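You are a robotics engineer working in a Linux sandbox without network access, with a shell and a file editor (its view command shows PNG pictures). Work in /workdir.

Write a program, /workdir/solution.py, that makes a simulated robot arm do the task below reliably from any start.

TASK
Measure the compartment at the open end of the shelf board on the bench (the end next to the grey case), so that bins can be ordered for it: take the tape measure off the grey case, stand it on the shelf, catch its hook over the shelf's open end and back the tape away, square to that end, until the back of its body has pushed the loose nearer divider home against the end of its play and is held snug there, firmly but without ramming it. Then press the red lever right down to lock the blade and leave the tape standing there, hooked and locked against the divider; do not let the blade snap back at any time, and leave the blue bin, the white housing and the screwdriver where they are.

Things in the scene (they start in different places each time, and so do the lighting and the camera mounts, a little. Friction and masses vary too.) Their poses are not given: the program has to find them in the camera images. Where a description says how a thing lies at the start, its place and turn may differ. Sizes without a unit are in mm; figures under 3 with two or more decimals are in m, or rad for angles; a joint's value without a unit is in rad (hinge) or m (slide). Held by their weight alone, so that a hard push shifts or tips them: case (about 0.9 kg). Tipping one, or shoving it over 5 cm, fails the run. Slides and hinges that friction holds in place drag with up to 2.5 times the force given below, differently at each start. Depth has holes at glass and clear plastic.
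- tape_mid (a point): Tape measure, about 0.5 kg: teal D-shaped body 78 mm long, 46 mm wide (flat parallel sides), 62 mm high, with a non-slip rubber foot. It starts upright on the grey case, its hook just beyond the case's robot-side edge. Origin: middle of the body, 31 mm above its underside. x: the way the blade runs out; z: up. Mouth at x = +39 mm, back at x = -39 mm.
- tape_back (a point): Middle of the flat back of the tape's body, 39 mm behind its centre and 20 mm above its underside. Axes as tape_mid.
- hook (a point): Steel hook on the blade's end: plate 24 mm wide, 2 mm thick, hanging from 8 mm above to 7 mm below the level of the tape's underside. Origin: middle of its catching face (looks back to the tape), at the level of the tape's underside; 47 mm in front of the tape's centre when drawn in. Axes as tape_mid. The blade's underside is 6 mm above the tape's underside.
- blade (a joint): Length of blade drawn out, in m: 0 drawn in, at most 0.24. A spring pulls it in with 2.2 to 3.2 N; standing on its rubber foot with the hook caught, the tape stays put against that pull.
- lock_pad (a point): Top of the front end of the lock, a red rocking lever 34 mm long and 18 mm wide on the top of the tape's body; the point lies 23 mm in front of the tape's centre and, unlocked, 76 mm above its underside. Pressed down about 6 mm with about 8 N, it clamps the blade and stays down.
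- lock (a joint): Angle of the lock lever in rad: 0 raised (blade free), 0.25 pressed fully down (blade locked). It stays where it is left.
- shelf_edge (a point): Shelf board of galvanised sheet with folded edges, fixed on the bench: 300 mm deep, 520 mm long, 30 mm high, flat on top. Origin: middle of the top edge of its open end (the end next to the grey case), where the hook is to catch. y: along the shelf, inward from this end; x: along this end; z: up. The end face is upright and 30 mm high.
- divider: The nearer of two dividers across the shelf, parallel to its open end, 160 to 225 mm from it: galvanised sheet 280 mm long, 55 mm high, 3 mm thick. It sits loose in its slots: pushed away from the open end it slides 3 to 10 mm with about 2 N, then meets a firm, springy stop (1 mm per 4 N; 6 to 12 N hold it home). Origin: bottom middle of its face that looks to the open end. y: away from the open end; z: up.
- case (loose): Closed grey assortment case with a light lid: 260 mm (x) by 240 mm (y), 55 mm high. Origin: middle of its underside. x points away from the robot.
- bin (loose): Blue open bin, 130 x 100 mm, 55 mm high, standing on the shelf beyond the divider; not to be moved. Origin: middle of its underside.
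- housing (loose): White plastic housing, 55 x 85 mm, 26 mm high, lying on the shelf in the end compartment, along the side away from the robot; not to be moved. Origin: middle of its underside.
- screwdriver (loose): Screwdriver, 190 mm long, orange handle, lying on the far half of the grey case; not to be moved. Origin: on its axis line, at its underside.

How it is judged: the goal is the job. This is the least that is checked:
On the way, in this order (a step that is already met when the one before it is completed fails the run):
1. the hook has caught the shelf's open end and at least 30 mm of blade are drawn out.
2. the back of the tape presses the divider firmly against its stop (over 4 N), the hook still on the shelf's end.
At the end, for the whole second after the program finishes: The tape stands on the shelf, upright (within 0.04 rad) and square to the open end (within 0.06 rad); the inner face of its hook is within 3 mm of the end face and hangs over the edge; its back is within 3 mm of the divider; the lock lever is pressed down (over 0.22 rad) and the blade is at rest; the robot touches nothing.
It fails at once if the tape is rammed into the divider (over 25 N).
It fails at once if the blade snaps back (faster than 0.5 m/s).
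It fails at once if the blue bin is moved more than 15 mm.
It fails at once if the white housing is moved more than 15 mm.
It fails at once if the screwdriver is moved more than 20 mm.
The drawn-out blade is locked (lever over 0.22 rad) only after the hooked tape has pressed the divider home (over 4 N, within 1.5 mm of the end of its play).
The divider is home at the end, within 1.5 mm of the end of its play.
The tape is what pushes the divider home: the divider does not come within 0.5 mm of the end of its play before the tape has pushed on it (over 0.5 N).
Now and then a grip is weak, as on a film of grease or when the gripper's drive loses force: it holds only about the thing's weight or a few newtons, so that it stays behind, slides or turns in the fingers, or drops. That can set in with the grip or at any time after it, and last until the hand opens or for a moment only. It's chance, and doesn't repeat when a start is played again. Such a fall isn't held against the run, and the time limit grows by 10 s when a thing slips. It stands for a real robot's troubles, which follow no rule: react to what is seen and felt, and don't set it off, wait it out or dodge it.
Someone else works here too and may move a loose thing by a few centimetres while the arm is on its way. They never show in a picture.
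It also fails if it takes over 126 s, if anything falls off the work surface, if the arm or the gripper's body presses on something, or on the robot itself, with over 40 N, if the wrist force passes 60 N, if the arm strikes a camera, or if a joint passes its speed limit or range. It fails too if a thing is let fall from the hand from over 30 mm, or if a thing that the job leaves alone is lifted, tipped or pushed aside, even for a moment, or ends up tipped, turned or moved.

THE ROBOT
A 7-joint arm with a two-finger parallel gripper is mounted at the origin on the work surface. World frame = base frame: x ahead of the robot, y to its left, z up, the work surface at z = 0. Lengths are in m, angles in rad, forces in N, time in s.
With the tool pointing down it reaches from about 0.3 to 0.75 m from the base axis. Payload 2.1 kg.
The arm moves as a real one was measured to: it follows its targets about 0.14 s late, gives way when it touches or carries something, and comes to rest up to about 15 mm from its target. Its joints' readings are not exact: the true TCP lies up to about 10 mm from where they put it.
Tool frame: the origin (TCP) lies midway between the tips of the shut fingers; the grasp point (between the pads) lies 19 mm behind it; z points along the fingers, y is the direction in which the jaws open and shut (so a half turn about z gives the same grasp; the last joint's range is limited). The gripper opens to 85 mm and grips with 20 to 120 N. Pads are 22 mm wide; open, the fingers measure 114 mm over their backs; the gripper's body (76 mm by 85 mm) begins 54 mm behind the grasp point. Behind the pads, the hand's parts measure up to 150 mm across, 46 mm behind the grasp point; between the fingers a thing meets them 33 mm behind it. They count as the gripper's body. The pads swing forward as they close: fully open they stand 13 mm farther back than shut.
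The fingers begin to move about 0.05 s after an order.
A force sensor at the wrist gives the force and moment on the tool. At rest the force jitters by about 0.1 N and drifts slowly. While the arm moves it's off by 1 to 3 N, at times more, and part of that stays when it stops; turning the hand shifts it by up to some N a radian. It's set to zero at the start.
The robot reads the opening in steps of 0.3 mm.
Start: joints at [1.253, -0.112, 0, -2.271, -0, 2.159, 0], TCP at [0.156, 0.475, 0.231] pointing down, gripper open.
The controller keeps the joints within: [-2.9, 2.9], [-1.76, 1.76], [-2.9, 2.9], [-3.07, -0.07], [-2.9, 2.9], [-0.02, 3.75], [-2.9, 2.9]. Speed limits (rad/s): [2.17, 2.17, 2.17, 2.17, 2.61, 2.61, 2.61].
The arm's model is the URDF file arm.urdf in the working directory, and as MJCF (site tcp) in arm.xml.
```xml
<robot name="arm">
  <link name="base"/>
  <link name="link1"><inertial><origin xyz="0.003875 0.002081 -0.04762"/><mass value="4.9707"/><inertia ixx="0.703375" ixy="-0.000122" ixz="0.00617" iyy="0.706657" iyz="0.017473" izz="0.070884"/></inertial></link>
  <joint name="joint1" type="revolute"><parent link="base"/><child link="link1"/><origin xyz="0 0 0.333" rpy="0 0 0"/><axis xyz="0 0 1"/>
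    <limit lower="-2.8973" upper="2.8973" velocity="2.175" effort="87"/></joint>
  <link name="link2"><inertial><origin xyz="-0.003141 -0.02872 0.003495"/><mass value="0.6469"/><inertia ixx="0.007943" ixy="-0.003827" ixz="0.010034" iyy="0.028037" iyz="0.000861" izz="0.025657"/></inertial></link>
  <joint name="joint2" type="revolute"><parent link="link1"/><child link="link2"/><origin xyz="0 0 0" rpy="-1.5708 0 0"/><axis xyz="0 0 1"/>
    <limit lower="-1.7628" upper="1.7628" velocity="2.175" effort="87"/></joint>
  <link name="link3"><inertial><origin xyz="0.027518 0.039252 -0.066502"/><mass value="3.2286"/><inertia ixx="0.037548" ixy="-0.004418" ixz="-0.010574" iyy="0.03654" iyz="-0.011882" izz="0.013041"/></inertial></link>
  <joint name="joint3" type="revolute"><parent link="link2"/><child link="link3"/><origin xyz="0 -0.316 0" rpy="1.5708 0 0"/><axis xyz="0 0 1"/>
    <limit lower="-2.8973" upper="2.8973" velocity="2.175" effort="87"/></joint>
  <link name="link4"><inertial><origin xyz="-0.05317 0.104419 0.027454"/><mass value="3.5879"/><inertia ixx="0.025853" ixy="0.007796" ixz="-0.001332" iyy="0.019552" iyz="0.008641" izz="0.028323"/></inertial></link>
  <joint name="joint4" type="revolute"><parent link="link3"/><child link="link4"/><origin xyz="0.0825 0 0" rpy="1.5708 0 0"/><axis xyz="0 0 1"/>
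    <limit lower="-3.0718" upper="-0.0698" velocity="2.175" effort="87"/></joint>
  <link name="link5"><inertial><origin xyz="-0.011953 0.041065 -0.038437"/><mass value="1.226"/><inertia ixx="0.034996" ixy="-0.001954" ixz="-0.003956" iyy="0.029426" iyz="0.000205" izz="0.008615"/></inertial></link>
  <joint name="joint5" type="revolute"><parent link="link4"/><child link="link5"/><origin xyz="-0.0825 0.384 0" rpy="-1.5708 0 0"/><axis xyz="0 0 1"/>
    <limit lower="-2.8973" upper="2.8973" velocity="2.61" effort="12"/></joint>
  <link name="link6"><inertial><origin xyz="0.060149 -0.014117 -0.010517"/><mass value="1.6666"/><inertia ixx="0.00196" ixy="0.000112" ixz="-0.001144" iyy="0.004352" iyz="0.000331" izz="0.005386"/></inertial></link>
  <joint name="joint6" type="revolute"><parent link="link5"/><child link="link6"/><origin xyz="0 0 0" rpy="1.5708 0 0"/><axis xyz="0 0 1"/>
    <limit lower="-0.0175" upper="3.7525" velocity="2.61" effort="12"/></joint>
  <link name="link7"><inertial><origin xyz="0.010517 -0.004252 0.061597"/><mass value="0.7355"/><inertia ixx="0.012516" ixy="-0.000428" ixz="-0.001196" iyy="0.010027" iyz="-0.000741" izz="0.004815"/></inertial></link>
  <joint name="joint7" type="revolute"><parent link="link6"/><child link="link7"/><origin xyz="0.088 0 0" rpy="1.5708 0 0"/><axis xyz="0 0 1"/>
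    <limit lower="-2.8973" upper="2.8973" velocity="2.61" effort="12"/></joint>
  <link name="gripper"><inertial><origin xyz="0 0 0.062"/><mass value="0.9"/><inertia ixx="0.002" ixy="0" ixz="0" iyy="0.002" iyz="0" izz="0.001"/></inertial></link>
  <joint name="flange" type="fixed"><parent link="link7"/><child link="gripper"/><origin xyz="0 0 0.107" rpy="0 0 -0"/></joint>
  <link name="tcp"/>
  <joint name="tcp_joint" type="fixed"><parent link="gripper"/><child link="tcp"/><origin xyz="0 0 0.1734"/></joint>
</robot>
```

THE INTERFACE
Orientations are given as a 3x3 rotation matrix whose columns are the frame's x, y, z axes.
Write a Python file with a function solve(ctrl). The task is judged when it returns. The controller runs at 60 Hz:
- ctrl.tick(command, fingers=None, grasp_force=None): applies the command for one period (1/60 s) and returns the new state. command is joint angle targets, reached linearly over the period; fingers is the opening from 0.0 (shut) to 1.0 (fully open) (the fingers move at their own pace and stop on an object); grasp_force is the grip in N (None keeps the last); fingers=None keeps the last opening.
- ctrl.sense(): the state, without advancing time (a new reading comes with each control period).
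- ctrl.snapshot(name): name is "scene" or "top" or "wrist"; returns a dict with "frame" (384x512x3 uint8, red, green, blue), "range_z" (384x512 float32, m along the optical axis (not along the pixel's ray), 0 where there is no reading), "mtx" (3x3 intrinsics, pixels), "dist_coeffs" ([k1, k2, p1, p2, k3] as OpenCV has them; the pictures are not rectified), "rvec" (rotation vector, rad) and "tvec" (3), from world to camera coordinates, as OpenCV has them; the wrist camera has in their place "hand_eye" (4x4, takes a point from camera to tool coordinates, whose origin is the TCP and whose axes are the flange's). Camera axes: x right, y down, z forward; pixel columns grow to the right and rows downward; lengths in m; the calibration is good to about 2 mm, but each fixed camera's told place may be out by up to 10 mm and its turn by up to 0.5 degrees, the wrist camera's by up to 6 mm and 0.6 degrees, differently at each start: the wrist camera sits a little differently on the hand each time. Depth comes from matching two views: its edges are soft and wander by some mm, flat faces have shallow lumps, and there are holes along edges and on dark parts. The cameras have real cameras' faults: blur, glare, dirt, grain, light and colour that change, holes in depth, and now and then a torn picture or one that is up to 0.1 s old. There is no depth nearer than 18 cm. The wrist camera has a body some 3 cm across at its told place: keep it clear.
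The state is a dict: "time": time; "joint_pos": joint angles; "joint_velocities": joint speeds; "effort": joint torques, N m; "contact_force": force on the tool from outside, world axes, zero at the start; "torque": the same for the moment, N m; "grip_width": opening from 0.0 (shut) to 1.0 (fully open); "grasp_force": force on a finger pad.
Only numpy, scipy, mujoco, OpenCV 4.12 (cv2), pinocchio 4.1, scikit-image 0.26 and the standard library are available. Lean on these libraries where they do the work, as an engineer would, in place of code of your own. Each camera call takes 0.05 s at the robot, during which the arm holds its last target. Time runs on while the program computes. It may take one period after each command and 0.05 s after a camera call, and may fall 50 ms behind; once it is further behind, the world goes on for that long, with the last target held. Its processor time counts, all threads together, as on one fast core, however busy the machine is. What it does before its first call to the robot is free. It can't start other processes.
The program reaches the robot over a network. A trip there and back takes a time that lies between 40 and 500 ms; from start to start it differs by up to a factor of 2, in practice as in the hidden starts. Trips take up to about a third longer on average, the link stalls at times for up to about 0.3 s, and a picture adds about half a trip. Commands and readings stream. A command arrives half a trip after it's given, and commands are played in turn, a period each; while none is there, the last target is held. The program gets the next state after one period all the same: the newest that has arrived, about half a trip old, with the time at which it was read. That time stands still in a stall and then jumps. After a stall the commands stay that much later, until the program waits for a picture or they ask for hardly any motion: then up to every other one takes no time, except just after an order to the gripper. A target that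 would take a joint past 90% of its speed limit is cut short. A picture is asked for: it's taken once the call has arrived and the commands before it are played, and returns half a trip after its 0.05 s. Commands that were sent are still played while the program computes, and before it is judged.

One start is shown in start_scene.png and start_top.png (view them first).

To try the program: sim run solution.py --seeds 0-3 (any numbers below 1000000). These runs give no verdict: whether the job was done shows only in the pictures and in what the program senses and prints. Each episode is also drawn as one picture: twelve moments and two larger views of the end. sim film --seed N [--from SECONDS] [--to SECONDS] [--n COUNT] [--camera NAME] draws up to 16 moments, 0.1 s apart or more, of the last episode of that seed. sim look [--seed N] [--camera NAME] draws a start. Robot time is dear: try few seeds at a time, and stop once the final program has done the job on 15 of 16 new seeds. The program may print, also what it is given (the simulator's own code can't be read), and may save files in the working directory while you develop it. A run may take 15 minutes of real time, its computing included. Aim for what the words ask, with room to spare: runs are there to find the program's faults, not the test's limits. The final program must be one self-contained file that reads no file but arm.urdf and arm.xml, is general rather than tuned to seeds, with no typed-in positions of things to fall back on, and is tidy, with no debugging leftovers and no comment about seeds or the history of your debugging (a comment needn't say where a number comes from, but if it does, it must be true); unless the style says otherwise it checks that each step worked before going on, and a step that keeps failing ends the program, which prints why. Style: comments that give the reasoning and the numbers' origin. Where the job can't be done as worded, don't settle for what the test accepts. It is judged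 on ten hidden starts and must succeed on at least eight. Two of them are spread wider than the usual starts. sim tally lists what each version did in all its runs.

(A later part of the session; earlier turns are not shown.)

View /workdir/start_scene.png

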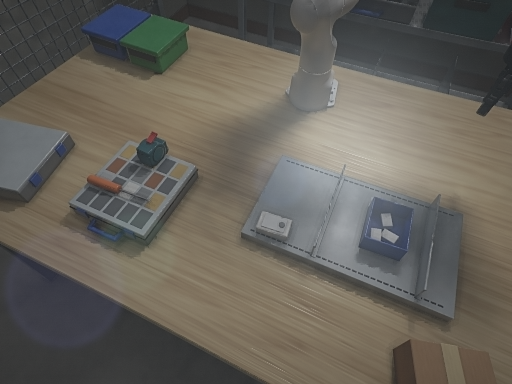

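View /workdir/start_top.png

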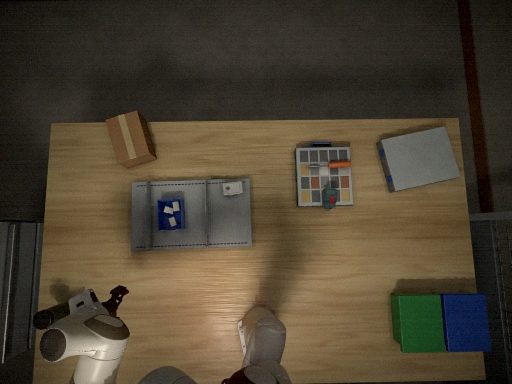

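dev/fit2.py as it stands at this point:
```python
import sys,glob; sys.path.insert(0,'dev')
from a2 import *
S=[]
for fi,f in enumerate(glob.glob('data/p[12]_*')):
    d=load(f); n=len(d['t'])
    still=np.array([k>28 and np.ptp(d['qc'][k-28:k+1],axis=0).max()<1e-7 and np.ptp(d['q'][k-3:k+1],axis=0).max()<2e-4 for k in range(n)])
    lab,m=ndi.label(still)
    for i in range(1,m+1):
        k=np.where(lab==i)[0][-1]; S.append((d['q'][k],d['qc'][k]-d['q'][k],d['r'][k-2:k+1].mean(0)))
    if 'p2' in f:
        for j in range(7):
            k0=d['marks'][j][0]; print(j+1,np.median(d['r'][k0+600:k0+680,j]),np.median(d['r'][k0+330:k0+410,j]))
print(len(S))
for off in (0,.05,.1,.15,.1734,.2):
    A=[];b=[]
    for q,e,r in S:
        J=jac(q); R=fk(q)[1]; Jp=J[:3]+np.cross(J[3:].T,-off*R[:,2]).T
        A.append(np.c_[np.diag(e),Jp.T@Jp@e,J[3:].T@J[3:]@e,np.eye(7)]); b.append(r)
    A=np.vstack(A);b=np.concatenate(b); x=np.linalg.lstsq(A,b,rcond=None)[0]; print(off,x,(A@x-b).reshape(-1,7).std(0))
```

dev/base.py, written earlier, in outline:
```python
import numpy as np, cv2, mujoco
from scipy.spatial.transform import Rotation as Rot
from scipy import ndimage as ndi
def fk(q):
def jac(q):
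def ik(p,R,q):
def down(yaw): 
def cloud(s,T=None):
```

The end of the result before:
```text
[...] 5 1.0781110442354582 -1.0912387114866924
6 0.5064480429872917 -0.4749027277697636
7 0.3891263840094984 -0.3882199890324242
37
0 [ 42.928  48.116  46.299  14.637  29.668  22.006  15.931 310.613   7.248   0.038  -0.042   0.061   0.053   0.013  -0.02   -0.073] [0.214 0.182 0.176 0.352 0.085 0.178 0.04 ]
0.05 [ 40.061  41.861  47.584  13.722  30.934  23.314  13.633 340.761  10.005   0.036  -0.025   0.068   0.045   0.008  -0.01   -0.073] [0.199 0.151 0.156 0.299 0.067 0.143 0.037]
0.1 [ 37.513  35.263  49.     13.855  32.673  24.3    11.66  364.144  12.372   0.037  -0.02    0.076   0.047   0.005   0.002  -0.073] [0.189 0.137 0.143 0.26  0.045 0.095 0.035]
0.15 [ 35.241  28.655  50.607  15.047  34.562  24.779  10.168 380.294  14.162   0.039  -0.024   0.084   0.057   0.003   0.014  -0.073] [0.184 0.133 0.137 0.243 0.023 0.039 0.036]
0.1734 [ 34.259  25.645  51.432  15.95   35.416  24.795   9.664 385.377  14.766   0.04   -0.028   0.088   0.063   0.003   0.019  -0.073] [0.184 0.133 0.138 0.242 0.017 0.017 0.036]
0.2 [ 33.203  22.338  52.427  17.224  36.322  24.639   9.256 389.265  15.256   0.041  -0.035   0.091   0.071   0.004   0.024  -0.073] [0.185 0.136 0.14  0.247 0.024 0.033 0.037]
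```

```bash
cd /workdir; cat >> dev/fit2.py <<'E'
for q,e,r in S:
    J=jac(q); R=fk(q)[1]; Jp=J[:3]+np.cross(J[3:].T,-.1734*R[:,2]).T
    K=np.diag([40,30,50,25,35,25,10])+400*Jp.T@Jp+15*J[3:].T@J[3:]
    print(r-K@e,'  ',r, '  ',e)
E
python dev/fit2.py | tail -37
```

```text
[ 1.085 -0.614  0.79  -1.659  0.089 -0.035  0.036]    [-0.334 -0.632  0.865  1.232 -0.055 -0.509 -0.382]    [-0.019  0.026  0.014  0.051 -0.    -0.036 -0.02 ]
[ 0.005  0.057  0.047  0.038  0.01   0.011 -0.068]    [-0.394 -0.233  0.87   1.559 -0.052 -0.482 -0.385]    [-0.013  0.011  0.014  0.027 -0.    -0.026 -0.013]
[-0.001  0.044  0.069  0.044  0.002  0.004 -0.07 ]    [-0.647 -0.556  0.712 -0.006 -0.068  0.52  -0.387]    [-0.015 -0.007  0.014 -0.01  -0.     0.015 -0.014]
[ 0.001  0.029  0.069  0.061 -0.006  0.016 -0.073]    [-0.646 -0.548  0.711 -0.014 -0.075  0.504 -0.39 ]    [-0.015 -0.007  0.014 -0.01  -0.     0.014 -0.014]
[-0.002  0.024  0.075  0.06   0.     0.018 -0.067]    [-0.607 -0.176  0.755 -0.198 -0.072  0.507 -0.385]    [-0.014 -0.004  0.014 -0.01  -0.     0.016 -0.014]
[-0.004  0.032  0.075  0.049  0.     0.016 -0.068]    [0.785 0.02  0.645 1.437 0.19  0.237 0.389]    [ 0.005  0.012  0.     0.021 -0.    -0.004  0.021]
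[-0.005  0.035  0.08   0.051  0.002  0.013 -0.069]    [1.053 0.038 0.855 1.444 0.192 0.057 0.391]    [ 0.006  0.012  0.     0.022 -0.    -0.009  0.022]
[-0.    -0.547  0.079  0.361 -0.002 -0.013 -0.079]    [1.06  0.041 0.858 1.31  0.188 0.508 0.381]    [ 0.006  0.015  0.     0.017 -0.     0.008  0.022]
[-0.005  0.024  0.084  0.064 -0.006  0.017 -0.066]    [ 1.055 -0.006  0.864  1.335  0.183  0.512  0.394]    [ 0.006  0.011  0.     0.017 -0.     0.005  0.022]
[-0.     0.029  0.097  0.065  0.     0.013 -0.077]    [ 1.078 -2.35   0.891  1.442  0.191 -0.424  0.383]    [ 0.006 -0.013  0.     0.005 -0.    -0.025  0.022]
[ 0.006  0.069  0.057  0.018  0.005  0.033 -0.064]    [-0.336 -2.149 -0.13   1.201 -0.113 -0.501 -0.38 ]    [-0.003 -0.013  0.     0.004 -0.    -0.024 -0.014]
[ 0.006  0.06   0.053  0.044  0.002  0.013 -0.072]    [-0.336 -2.188 -0.134  1.263 -0.116 -0.481 -0.387]    [-0.003 -0.013  0.     0.004 -0.    -0.023 -0.014]
[ 0.007  0.074  0.023  0.047  0.004  0.013 -0.075]    [-0.788 -2.914 -0.33  -0.124  0.136 -0.205  0.386]    [-0.006 -0.035  0.004 -0.026 -0.    -0.005  0.017]
[ 0.001 -0.082  0.016  0.141  0.01   0.01  -0.074]    [-0.783 -0.455 -0.324  0.04   0.18   0.547  0.387]    [-0.006 -0.005  0.004 -0.009 -0.     0.016  0.017]
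[ 0.     0.072  0.014  0.043  0.003  0.002 -0.071]    [-0.783 -0.317 -0.325 -0.05   0.172  0.528  0.39 ]    [-0.006 -0.005  0.004 -0.009 -0.     0.015  0.017]
[-0.     0.058  0.019  0.051  0.002  0.017 -0.069]    [-0.786 -0.321 -0.323 -0.057  0.172  0.527  0.392]    [-0.006 -0.005  0.004 -0.009 -0.     0.015  0.017]
[-0.005  0.046  0.025  0.06   0.003  0.015 -0.072]    [-0.788 -0.11  -0.312 -0.175  0.195  0.521  0.389]    [-0.006 -0.003  0.004 -0.009 -0.     0.016  0.017]
[-0.001  0.063  0.008  0.043  0.004  0.008 -0.067]    [ 0.043  0.019  0.66   1.519 -0.102  0.489 -0.384]    [-0.006  0.012  0.007  0.018 -0.     0.002 -0.012]
[ 0.462  0.069  0.335  0.058 -0.009  0.02  -0.126]    [-0.538  0.027 -0.37   1.532 -0.081  0.5   -0.259]    [-0.007  0.012  0.     0.018 -0.     0.002 -0.009]
[ 0.274  0.057  0.392  0.052 -0.005  0.016 -0.108]    [-0.494 -2.571 -0.373  1.233 -0.083  0.4   -0.253]    [-0.003 -0.02  -0.003 -0.007 -0.     0.    -0.009]
[ 0.006 -0.015  0.016  0.145  0.002  0.113 -0.076]    [-0.563 -1.48  -0.518 -0.156 -1.093 -0.46  -0.372]    [-0.003 -0.019 -0.001 -0.012 -0.02  -0.014 -0.007]
[ 0.002  0.072  0.018  0.04   0.005  0.011 -0.073]    [-0.14  -0.286  0.869  1.523 -0.085 -0.477 -0.389]    [-0.011  0.008  0.011  0.024 -0.    -0.025 -0.012]
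[-0.004  0.036  0.041  0.055  0.005  0.003 -0.071]    [-0.573 -0.454  0.571 -0.016 -0.096  0.522 -0.387]    [-0.013 -0.006  0.011 -0.009 -0.     0.015 -0.014]
[-0.     0.039  0.044  0.06  -0.001  0.015 -0.069]    [-0.571 -0.431  0.572 -0.035 -0.101  0.508 -0.386]    [-0.013 -0.006  0.011 -0.009 -0.     0.014 -0.014]
[ 0.059 -0.054  0.1    0.099  0.003  0.014 -0.068]    [-0.535 -0.106  0.615 -0.113 -0.097  0.518 -0.386]    [-0.013 -0.002  0.011 -0.007 -0.     0.016 -0.014]
[-0.001  0.031  0.053  0.066 -0.001  0.016 -0.072]    [-0.581 -0.03   0.577 -0.147 -0.101  0.51  -0.389]    [-0.013 -0.002  0.011 -0.007 -0.     0.016 -0.014]
[ 0.003  0.037  0.059  0.064  0.002  0.014 -0.07 ]    [ 0.887 -0.214  0.706  0.214  0.186  0.511  0.388]    [ 0.006 -0.001  0.    -0.003 -0.     0.013  0.022]
[-0.004  0.04   0.053  0.058  0.008  0.013 -0.073]    [ 1.138 -0.123  0.899  0.554  0.189  0.512  0.388]    [ 0.008  0.003  0.     0.002 -0.     0.01   0.023]
[-0.    -0.08   0.058  0.103 -0.001  0.009 -0.071]    [1.145 0.139 0.91  0.077 0.178 0.51  0.389]    [ 0.008  0.003  0.    -0.002 -0.     0.015  0.023]
[-0.001  0.037  0.056  0.064  0.004  0.013 -0.071]    [1.145 0.118 0.909 0.113 0.182 0.512 0.39 ]    [ 0.008  0.002  0.    -0.002 -0.     0.014  0.023]
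[ 0.01   0.134  0.069  0.013  0.001 -0.003 -0.071]    [ 1.163 -2.757  0.928  1.364  0.181 -0.158  0.389]    [ 0.008 -0.021  0.    -0.002 -0.    -0.018  0.023]
[ 0.005  0.037  0.062  0.066  0.     0.017 -0.074]    [ 1.158 -2.72   0.921  1.33   0.18  -0.167  0.386]    [ 0.008 -0.021  0.    -0.002 -0.    -0.018  0.023]
[ 0.009  0.066  0.026  0.047  0.003  0.019 -0.073]    [-0.355 -2.18  -0.138  1.324 -0.119 -0.473 -0.388]    [-0.004 -0.014  0.001  0.005 -0.    -0.024 -0.014]
[ 0.305  0.111  0.267 -0.013 -0.058  0.018 -0.264]    [-0.506 -0.984 -0.069  1.511  0.137 -0.456  0.374]    [-0.006  0.001  0.005  0.018 -0.    -0.025  0.025]
[-0.004  0.076  0.009  0.046 -0.     0.016 -0.071]    [-0.679 -1.012 -0.197  1.561  0.14  -0.452  0.391]    [-0.006  0.001  0.005  0.018 -0.    -0.025  0.018]
[-0.001  0.059  0.024  0.048  0.004  0.019 -0.071]    [-0.679 -0.347 -0.183 -0.045  0.176  0.534  0.39 ]    [-0.006 -0.005  0.005 -0.009 -0.     0.015  0.018]
[-0.003  0.047  0.03   0.06   0.004  0.012 -0.072]    [-0.679 -0.131 -0.172 -0.168  0.196  0.524  0.388]    [-0.006 -0.003  0.005 -0.009 -0.     0.016  0.018]
```

```bash
cd /workdir; cat > dev/v2.py <<'E'
import sys,pickle,glob; sys.path.insert(0,'dev')
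from base import *
rows=[]
def proj(s,P):
    Pc=(np.array(P)-s['hand_eye'][:3,3])@s['hand_eye'][:3,:3]; return (Pc/Pc[:,2:])@s['mtx'].T
for f in glob.glob('data/p1*'):
    d=pickle.load(open(f,'rb')); W=[x for x in d['snaps'] if x[0]=='wrist']; r=[]
    for i in (5,7):
        s=W[i][1]; z=4
        im=cv2.resize(s['frame'][110:310,120:360,::-1],None,fx=z,fy=z,interpolation=cv2.INTER_CUBIC)
        P=[[x,y,zz] for x in(-.011,.011) for y in(-.0425,.0425) for zz in(-.013,-.0505)] if i==5 else [[x,0,zz] for x in(-.011,.011) for zz in(0,-.0375)]
        for u,v,_ in proj(s,P): cv2.circle(im,(int((u+.5-120)*z),int((v+.5-110)*z)),3,(0,255,0),-1)
        r.append(im)
    rows.append(np.hstack(r))
cv2.imwrite('m.png',np.vstack(rows))
E
python dev/v2.py
```

View /workdir/m.png

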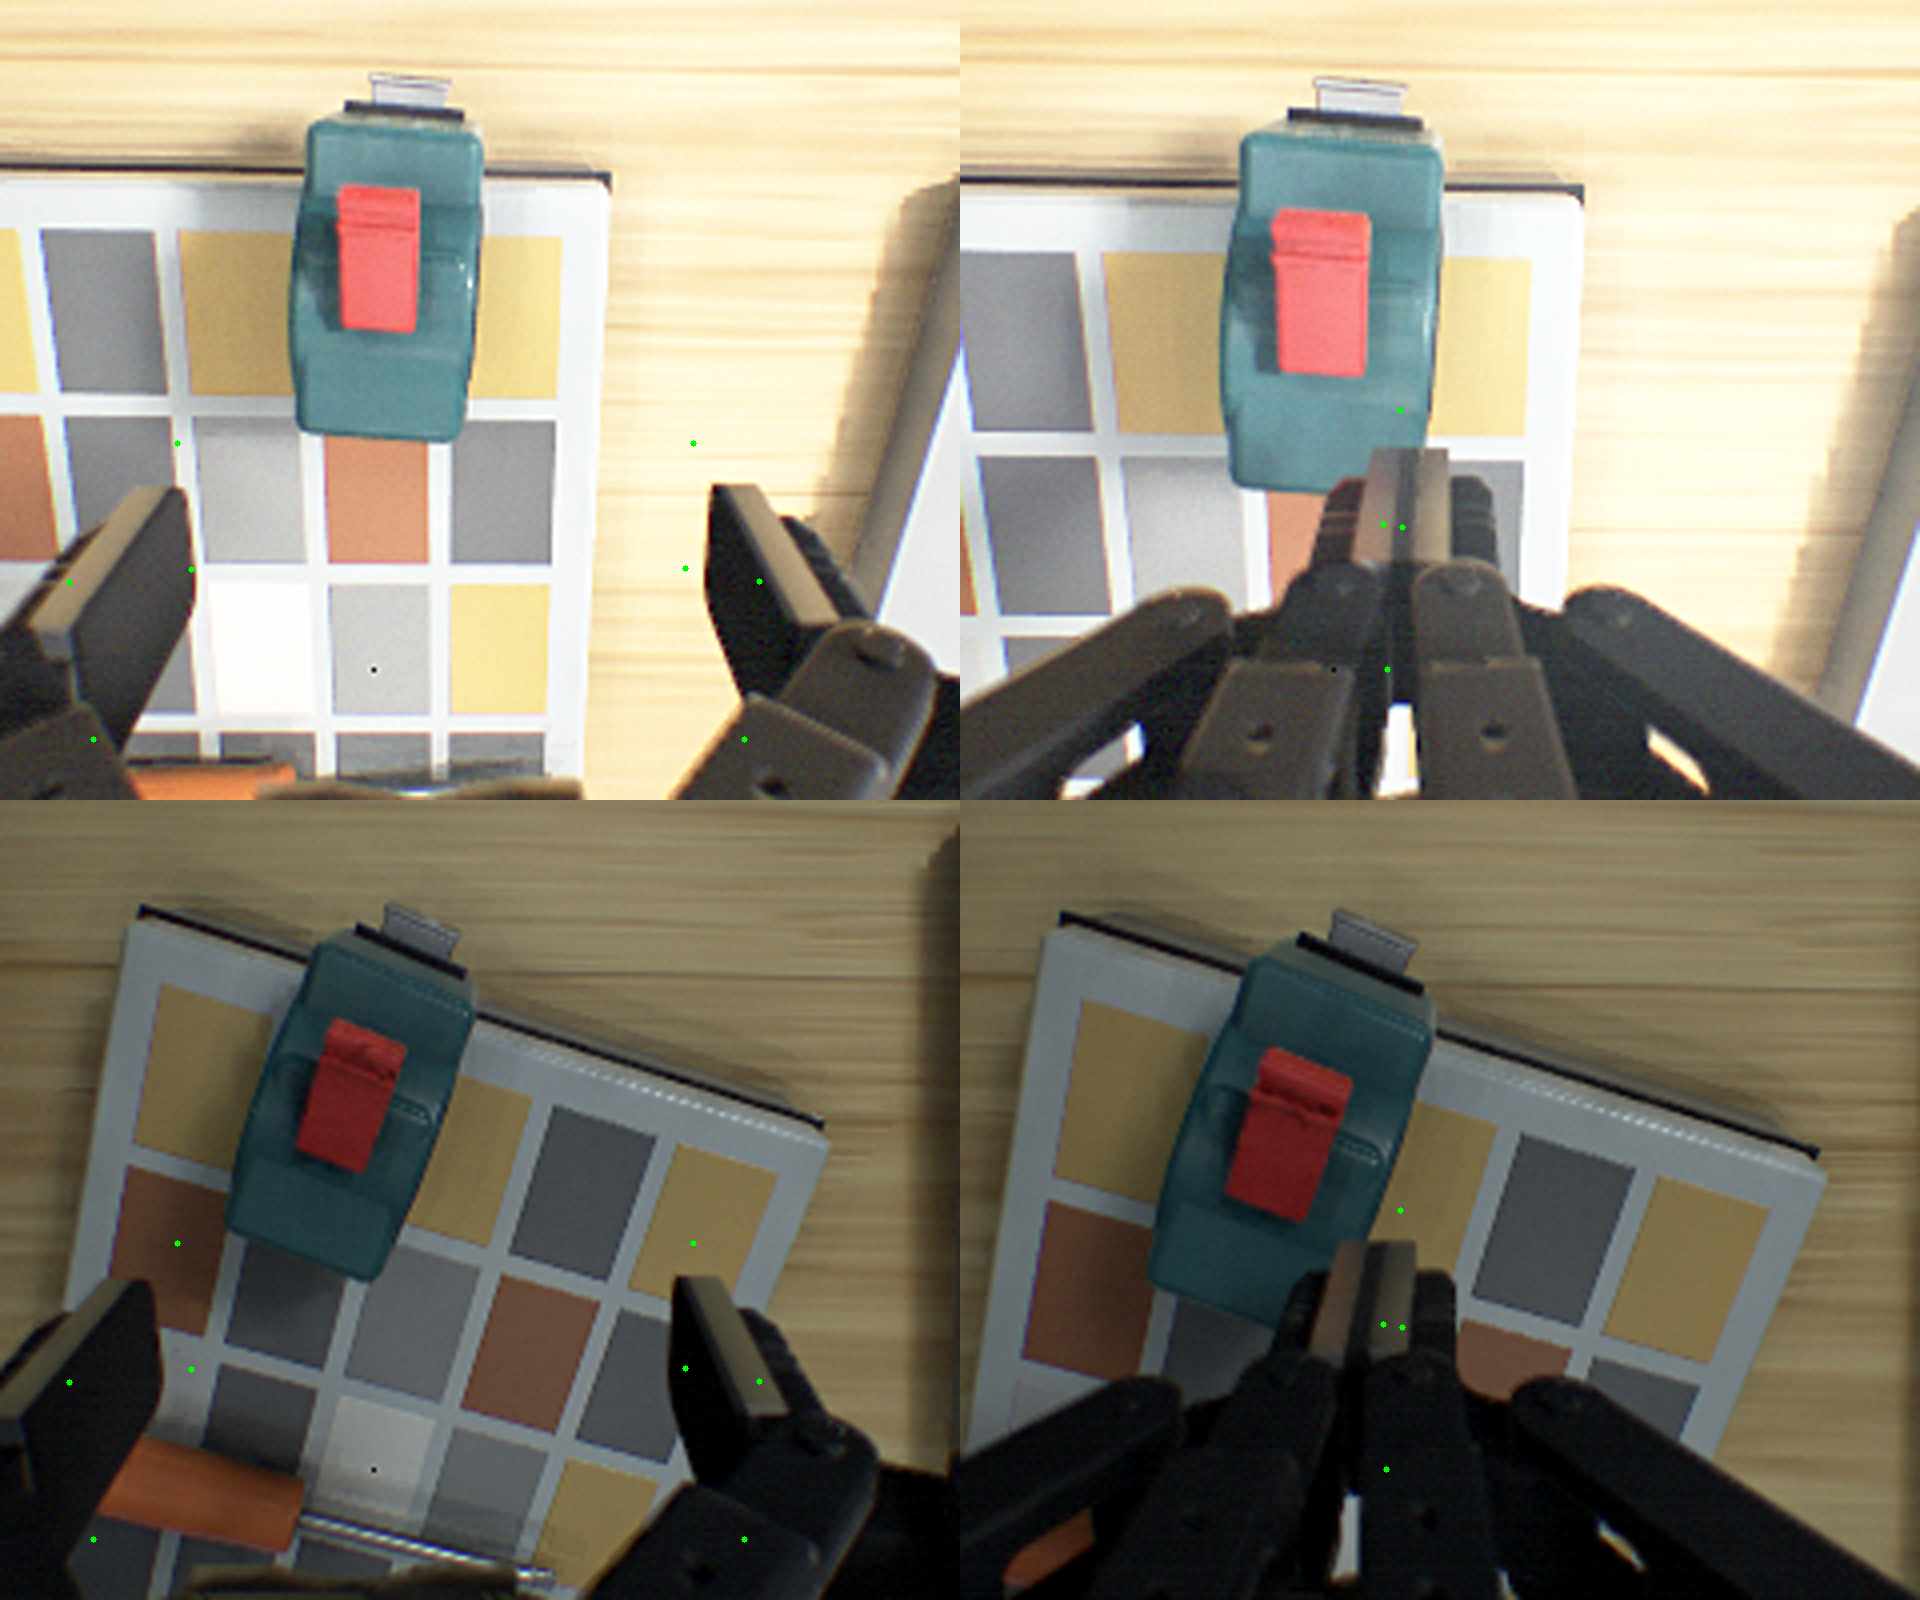

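```bash
cd /workdir; mkdir -p looks; time (for s in $(seq 100 147); do f=$(sim look --seed $s --camera wrist | awk '{print $2}'); cp $f looks/w$s.png; done); python -c "
import cv2,numpy as np
ims=[cv2.imread(f'looks/w{i}.png')[200:330,110:366] for i in range(100,148)]
cv2.imwrite('m.png',np.vstack([np.hstack(ims[i:i+6]) for i in range(0,48,6)]))
"
```

View /workdir/m.png

```text

real	1m40.406s
user	0m1.369s
sys	0m0.383s
```

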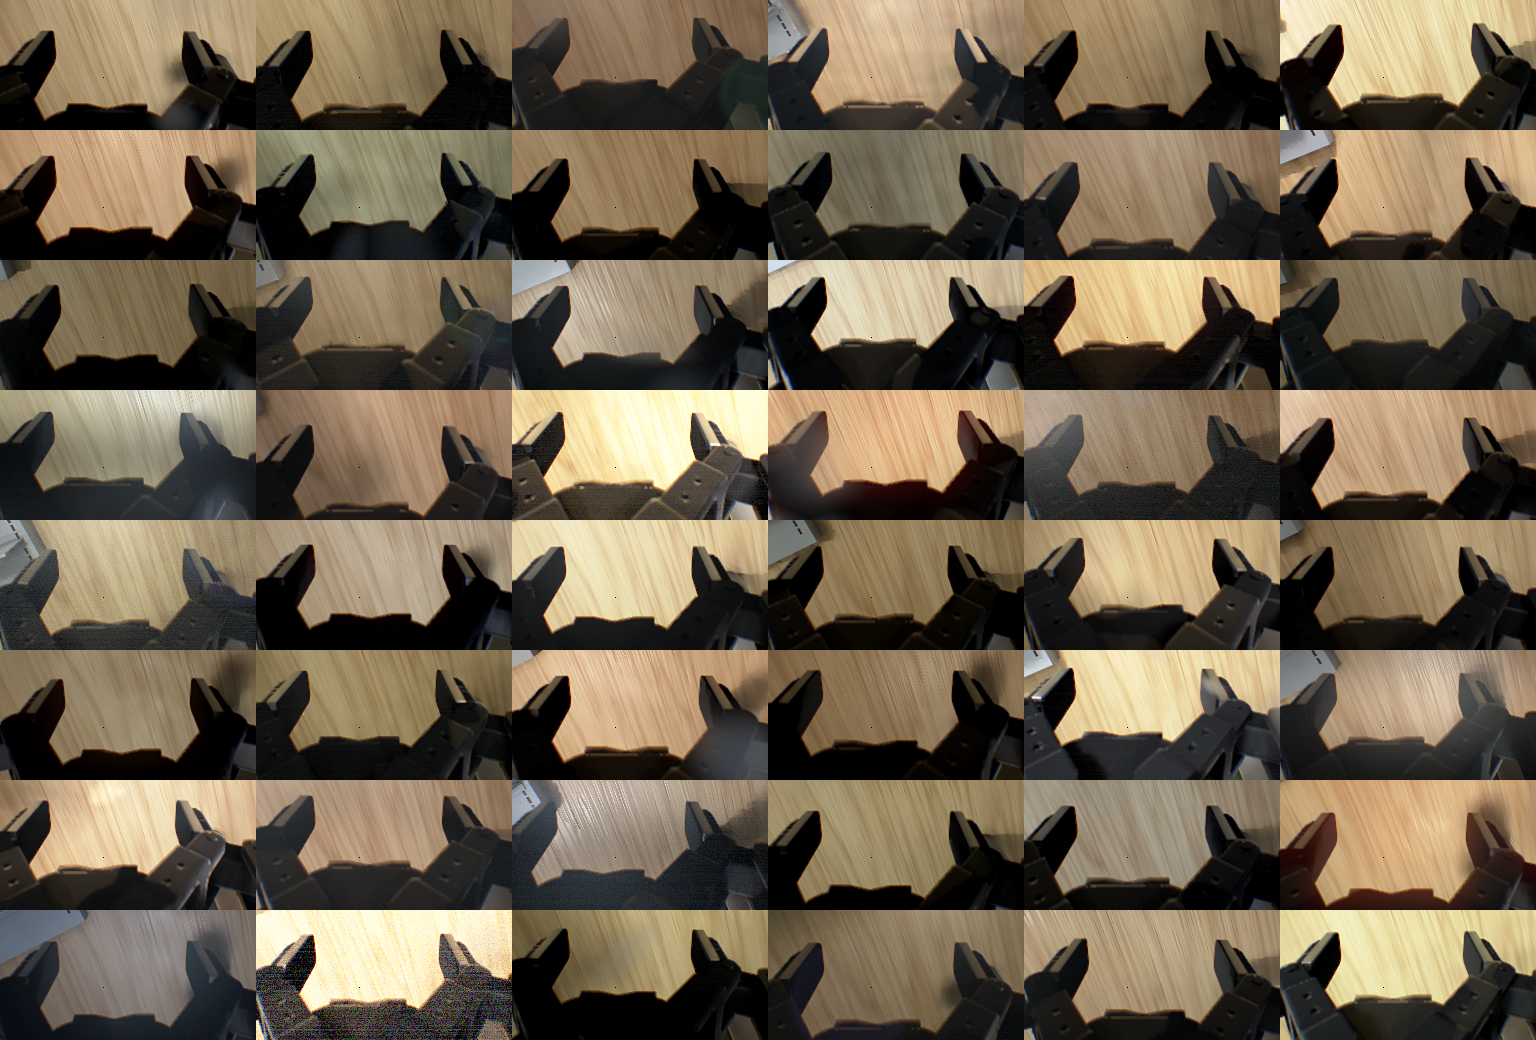

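```bash
cd /workdir; cat > dev/pads.py <<'E'
import sys,pickle,glob; sys.path.insert(0,'dev')
from base import *
from scipy.optimize import minimize
np.set_printoptions(precision=2,suppress=True,linewidth=160)
d=pickle.load(open('data/p1_8101533.pkl','rb')); s0=[x for x in d['snaps'] if x[0]=='wrist'][5][1]
HE=s0['hand_eye']; K=s0['mtx']
def outline(tip=-.013,half=.011,ch=.002):
    # near top edge, tip edge, far long edge
    segs=[((-half,.049,tip-ch),(-half,.0435,tip-ch),(0,-1)),((-half+ch+.001,.0425,tip),(half-ch-.001,.0425,tip),None),((half,.0425,tip-ch-.002),(half,.0425,tip-.025),None)]
    P=[];N=[]
    for sg in(1,-1):
        for a,b,_ in segs:
            pts=np.linspace(a,b,8)*[1,sg,1]; uv=proj(pts,np.zeros(3)); t=uv[-1]-uv[0]; t/=np.linalg.norm(t)
            P.append(pts); N.append(np.tile(sg*np.array([t[1],-t[0]]),(8,1)))
    return np.vstack(P),np.vstack(N)
def proj(P,t):
    Pc=(P-HE[:3,3]-t[...,None,:])@HE[:3,:3]; return (Pc/Pc[...,2:]@K.T)[...,:2]
def fit(rgb,P,N):
    g=cv2.GaussianBlur(rgb.astype(np.float32).mean(2),(0,0),1.0)
    gx,gy=cv2.Sobel(g,cv2.CV_32F,1,0)/8,cv2.Sobel(g,cv2.CV_32F,0,1)/8
    def score(t):
        uv=proj(P,t); c=[uv[...,1],uv[...,0]]
        return (ndi.map_coordinates(gx,c,order=1)*N[:,0]+ndi.map_coordinates(gy,c,order=1)*N[:,1]).mean(-1)
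    r=np.arange(-10,10.1,1)*1e-3; G=np.stack(np.meshgrid(r,r,r),-1).reshape(-1,3); t=G[np.argmax(score(G))]
    r=np.arange(-1,1.1,.25)*1e-3; G=t+np.stack(np.meshgrid(r,r,r),-1).reshape(-1,3); sc=score(G); return G[np.argmax(sc)],sc.max()
if __name__=='__main__':
    P,N=outline(*map(float,sys.argv[1:])); T=[];ims=[]
    for i in range(100,148):
        im=cv2.imread(f'looks/w{i}.png'); t,sc=fit(im,P,N); T.append(np.r_[t*1e3,sc])
        z=cv2.resize(im[210:300,130:330],None,fx=3,fy=3,interpolation=cv2.INTER_CUBIC)
        for u,v in proj(P,t): cv2.circle(z,(int((u+.5-130)*3),int((v+.5-210)*3)),1,(0,255,0),-1)
        ims.append(z)
    T=np.array(T); print(T.T); print(T.mean(0),T.std(0),T.min(0),T.max(0))
    cv2.imwrite('m.png',np.vstack([np.hstack(ims[i:i+3]) for i in range(0,15,3)]))
E
python dev/pads.py
```

View /workdir/m.png

```text
[[-4.   -3.25  1.5  -3.   -3.5   0.5   0.   -0.75 -4.5   1.25 -3.75 -2.25  0.25  4.5  -2.75  1.75  4.5   1.75  0.   -6.25  0.5   3.   -2.25 -1.25 -4.25  0.
  -2.   -2.25  3.75 -2.5  -3.5   1.5   0.    3.25  2.25 -2.    1.    5.    1.75 -3.25 -0.25 -3.75 -4.   -1.75  0.   -3.25 -3.25 -1.  ]
 [-0.25  0.75 -0.5   3.   -1.25  5.5   1.    2.   -0.25  5.75  0.25  1.5   3.75  0.75  0.25  0.   -3.    0.5  -1.75  1.75 -2.5   4.    1.25 -0.5   0.75  2.5
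  -1.75 -1.25  3.75 -2.    5.5  -1.75  2.5   0.25 -4.   -1.5  -4.5   2.25 -6.75 -1.25 -1.25  1.5   2.    1.   -1.25  1.25  5.25  1.5 ]
 [ 3.    4.25 -3.5   1.75  3.75  3.25  4.5   0.25 -0.75  3.    5.    3.    3.5   1.5  -1.25 -3.75  0.75 -3.25  0.    5.    0.75  4.25 -1.25  4.75  0.    3.
   1.75  0.    2.5   0.75  1.25  0.5   4.5   4.5  -0.75 -3.25 -0.5   1.25  2.75  4.5   4.    6.    3.25 -1.5  -4.    7.    1.75 -3.  ]
 [30.67 26.62 16.36 24.4  25.73 42.77 38.53 26.68 28.62 22.54 22.69 34.9  22.39 16.77 30.23 41.79 37.26 17.98 21.57 22.02 36.53 29.19 17.   33.25 21.44 34.98
  40.89 27.1  35.1  27.6  28.19 21.86 38.62 25.32 31.51 21.91 33.21 26.37 19.24 29.1  31.21 25.21 16.37 41.04 25.1  18.56 28.51 40.13]]
[-0.76  0.52  1.56 28.23] [2.7  2.6  2.77 7.4 ] [-6.25 -6.75 -4.   16.36] [ 5.    5.75  7.   42.77]
```

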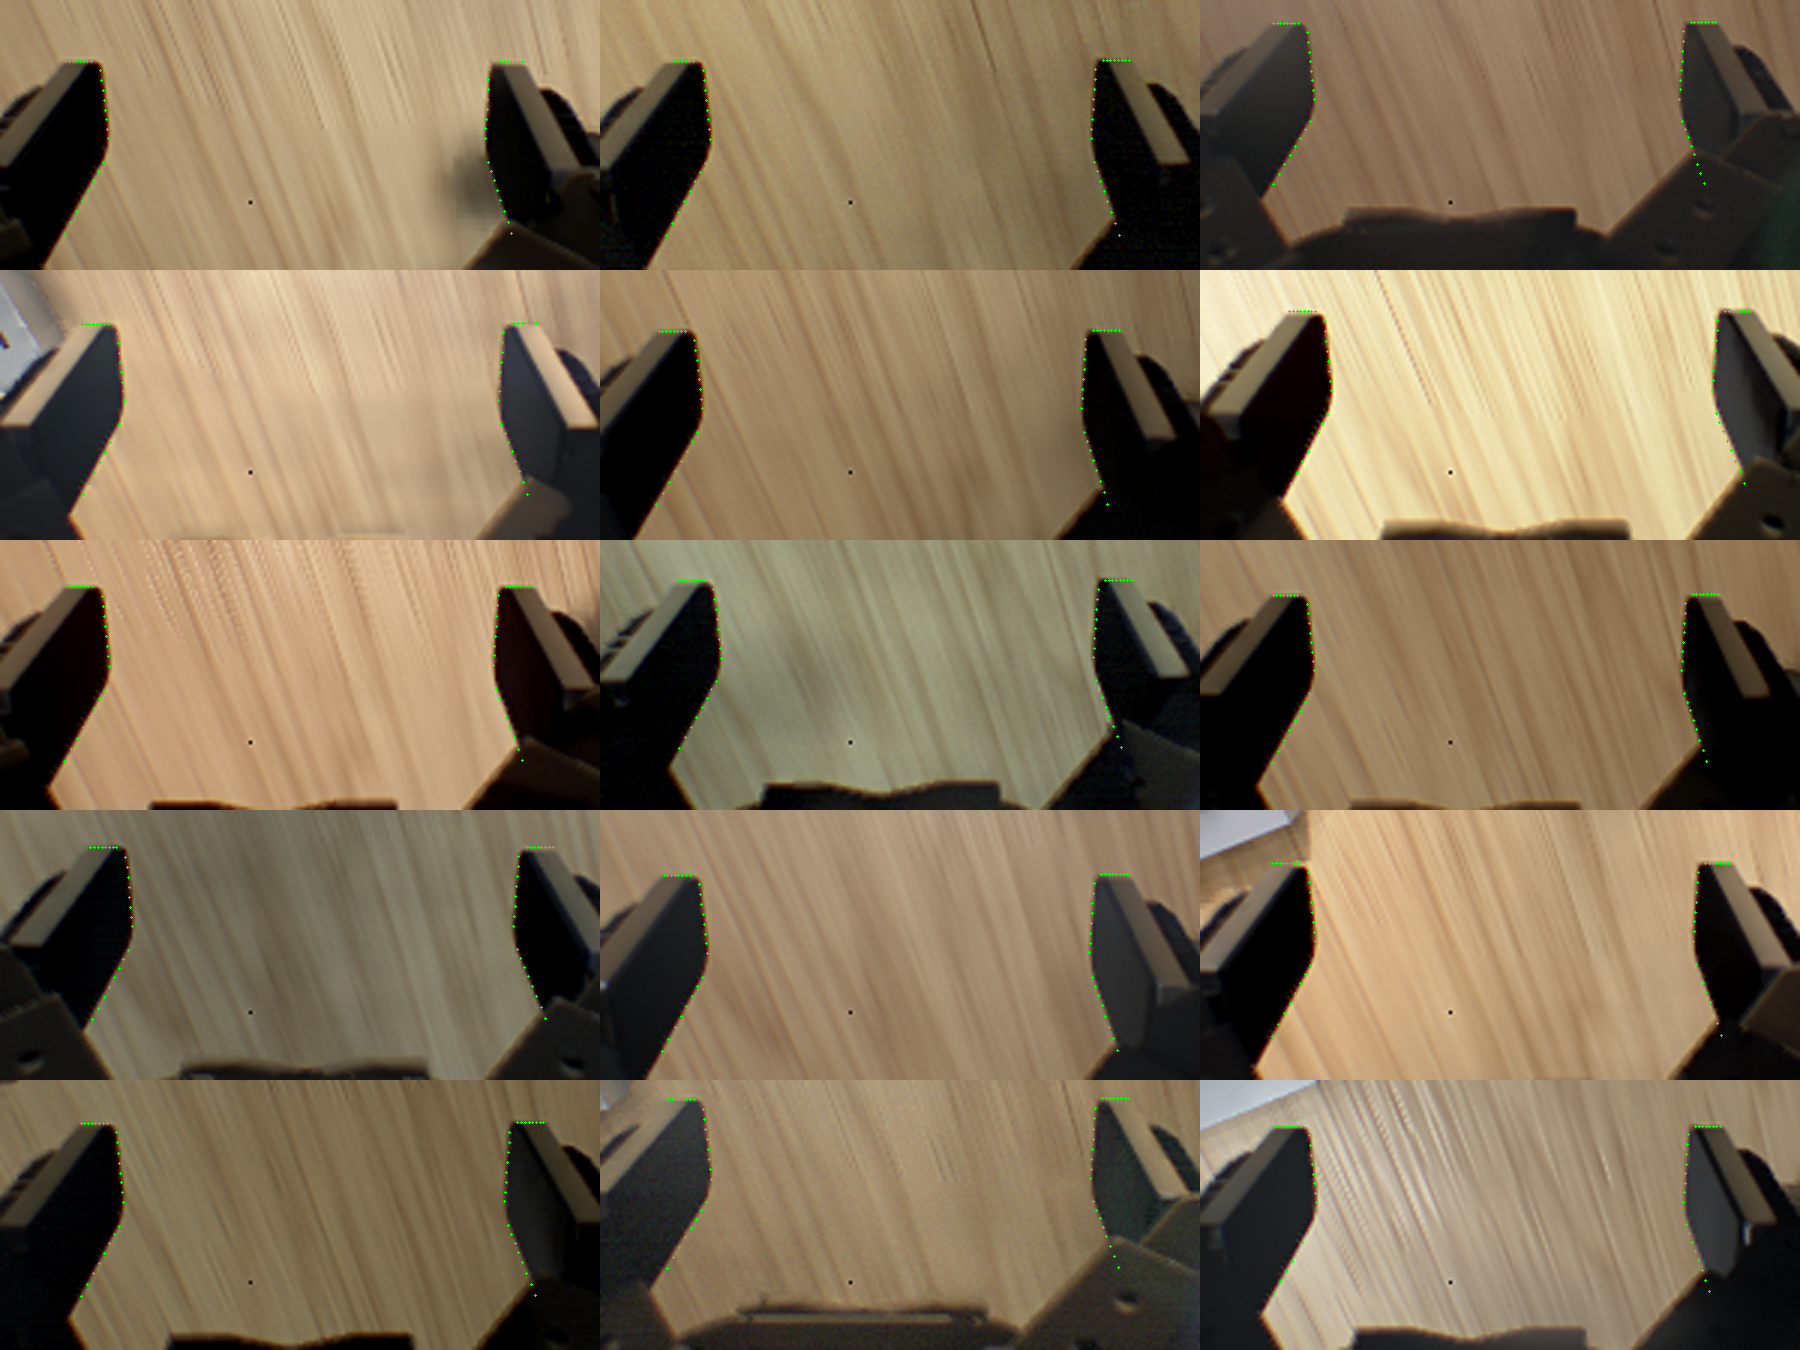

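```bash
cd /workdir; cat > dev/prof.py <<'E'
import sys,pickle,glob; sys.path.insert(0,'dev')
from base import *
import pads
np.set_printoptions(precision=4,suppress=True,linewidth=160)
out=[]
for f in glob.glob('data/p1*'):
    d=pickle.load(open(f,'rb')); W=[x for x in d['snaps'] if x[0]=='wrist']
    t,_=pads.fit(W[0][1]['frame'],*pads.outline()); t[2]-=.0014; print('mount',t)
    for i,(n,s,st,k) in enumerate(W):
        p,R=fk(st['joint_pos']); T=np.eye(4); T[:3,:3]=R; T[:3,3]=p; HE=s['hand_eye'].copy(); HE[:3,3]+=t
        P=cloud(s,T@HE); ok=s['range_z']>0; m=ok&(abs(P[...,2])<.02)
        for th in (.008,.004,.003):
            A=np.c_[P[m][:,:2]-p[:2],np.ones(m.sum())]; c=np.linalg.lstsq(A,P[m][:,2],rcond=None)[0]
            h=P[...,2]-(P[...,:2]-p[:2])@c[:2]-c[2]; m=ok&(abs(h)<th)
        print(i,p,'plane',c,'sd',h[m].std().round(4),'shelf',np.median(h[ok&(abs(h-.03)<.005)]).round(4),'case',np.median(h[ok&(abs(h-.055)<.005)]).round(4))
        if i in(4,5):
            hsv=cv2.cvtColor(s['frame'],cv2.COLOR_RGB2HSV)
            nrm=np.r_[-c[:2],1]; Rc=Rot.align_vectors([[0,0,1]],[nrm/np.linalg.norm(nrm)])[0].as_matrix()
            Q=(P-p)@Rc.T+p; Q[...,2]=h
            m=ok&(h>.085)&(np.linalg.norm(Q[...,:2]-p[:2],axis=-1)<.08)
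            (cx,cy),(w,l),a=cv2.minAreaRect(Q[m][:,:2].astype(np.float32)); a=np.radians(a)+(np.pi/2 if w<l else 0); u=np.array([np.cos(a),np.sin(a)]); u*=-np.sign(u[0]); print('  ',cx,cy,w,l,u)
            m=ok&(h>.04)&(np.linalg.norm(Q[...,:2]-[cx,cy],axis=-1)<.06)
            x=(Q[m][:,:2]-[cx,cy])@u; y=(Q[m][:,:2]-[cx,cy])@[-u[1],u[0]]; z=h[m]-.055; col=s['frame'][m][:,::-1]
            im=np.full((450,1400,3),255,np.uint8)
            for g in range(-60,61,10): cv2.line(im,(350+g*5,0),(350+g*5,450),(220,220,220)); cv2.line(im,(1050+g*5,0),(1050+g*5,450),(220,220,220))
            for g in range(0,90,10): cv2.line(im,(0,420-g*5),(1400,420-g*5),(220,220,220))
            for a,b,cc,co in zip(x,y,z,col):
                if abs(b)<.018: cv2.circle(im,(int(350+a*5e3),int(420-cc*5e3)),1,co.tolist(),-1)
                cv2.circle(im,(int(1050+a*5e3),int(220-b*5e3)),2,co.tolist(),-1)
            out.append(im)
cv2.imwrite('m.png',np.vstack(out))
E
python dev/prof.py
```

View /workdir/m.png

```text
mount [-0.0043  0.0027  0.0013]
0 [ 0.6179 -0.0283  0.2166] plane [ 0.0024 -0.002   0.0003] sd 0.0009 shelf 0.0298 case 0.0559
1 [ 0.6164 -0.0477  0.129 ] plane [ 0.0022 -0.0021  0.0001] sd 0.0008 shelf 0.0298 case 0.0573
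2 [ 0.6115 -0.0775  0.1002] plane [ 0.002  -0.0019  0.    ] sd 0.0007 shelf 0.0298 case 0.0553
3 [0.6223 0.0177 0.0993] plane [ 0.0027 -0.0029 -0.    ] sd 0.0007 shelf 0.0298 case 0.0566
4 [ 0.4893 -0.2828  0.233 ] plane [-0.0036 -0.0077  0.0005] sd 0.0009 shelf 0.0297 case 0.055
   0.4683138132095337 -0.29828909039497375 0.046573009341955185 0.08552952110767365 [-0.9992  0.0396]
5 [ 0.4809 -0.2779  0.1798] plane [-0.0035 -0.0077  0.0003] sd 0.0008 shelf 0.0297 case 0.0547
   0.46734967827796936 -0.2983402609825134 0.046950168907642365 0.0845605805516243 [-0.998   0.0636]
6 [ 0.4809 -0.278   0.1504] plane [-0.0034 -0.0078  0.0003] sd 0.0008 shelf 0.0297 case 0.0547
7 [ 0.4809 -0.278   0.1504] plane [-0.0036 -0.0079  0.0002] sd 0.0008 shelf 0.0297 case 0.0547
mount [-0.0027 -0.0035  0.0013]
0 [0.5652 0.0797 0.2163] plane [-0.0041  0.0002 -0.0012] sd 0.0009 shelf 0.0298 case 0.0556
1 [0.569  0.0611 0.1293] plane [-0.0042 -0.0001 -0.0013] sd 0.0008 shelf 0.0298 case 0.0566
2 [0.5728 0.0314 0.1006] plane [-0.0044  0.     -0.0013] sd 0.0007 shelf 0.0298 case 0.0557
3 [0.559  0.1259 0.0997] plane [-0.0038 -0.0009 -0.0013] sd 0.0007 shelf 0.0298 case 0.0567
4 [ 0.5168 -0.2232  0.2343] plane [-0.0033 -0.0026 -0.0012] sd 0.0009 shelf 0.0298 case 0.055
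   0.5120365023612976 -0.24887342751026154 0.047605227679014206 0.08289758861064911 [-0.9342  0.3568]
5 [ 0.5161 -0.2229  0.1797] plane [-0.0033 -0.0027 -0.0012] sd 0.0008 shelf 0.0298 case 0.0549
   0.5139315128326416 -0.24925948679447174 0.04774815961718559 0.0878838300704956 [-0.9355  0.3532]
6 [ 0.5161 -0.223   0.1504] plane [-0.0035 -0.0028 -0.0013] sd 0.0008 shelf 0.0298 case 0.055
7 [ 0.5161 -0.223   0.1504] plane [-0.0034 -0.0028 -0.0012] sd 0.0008 shelf 0.0298 case 0.0549
```

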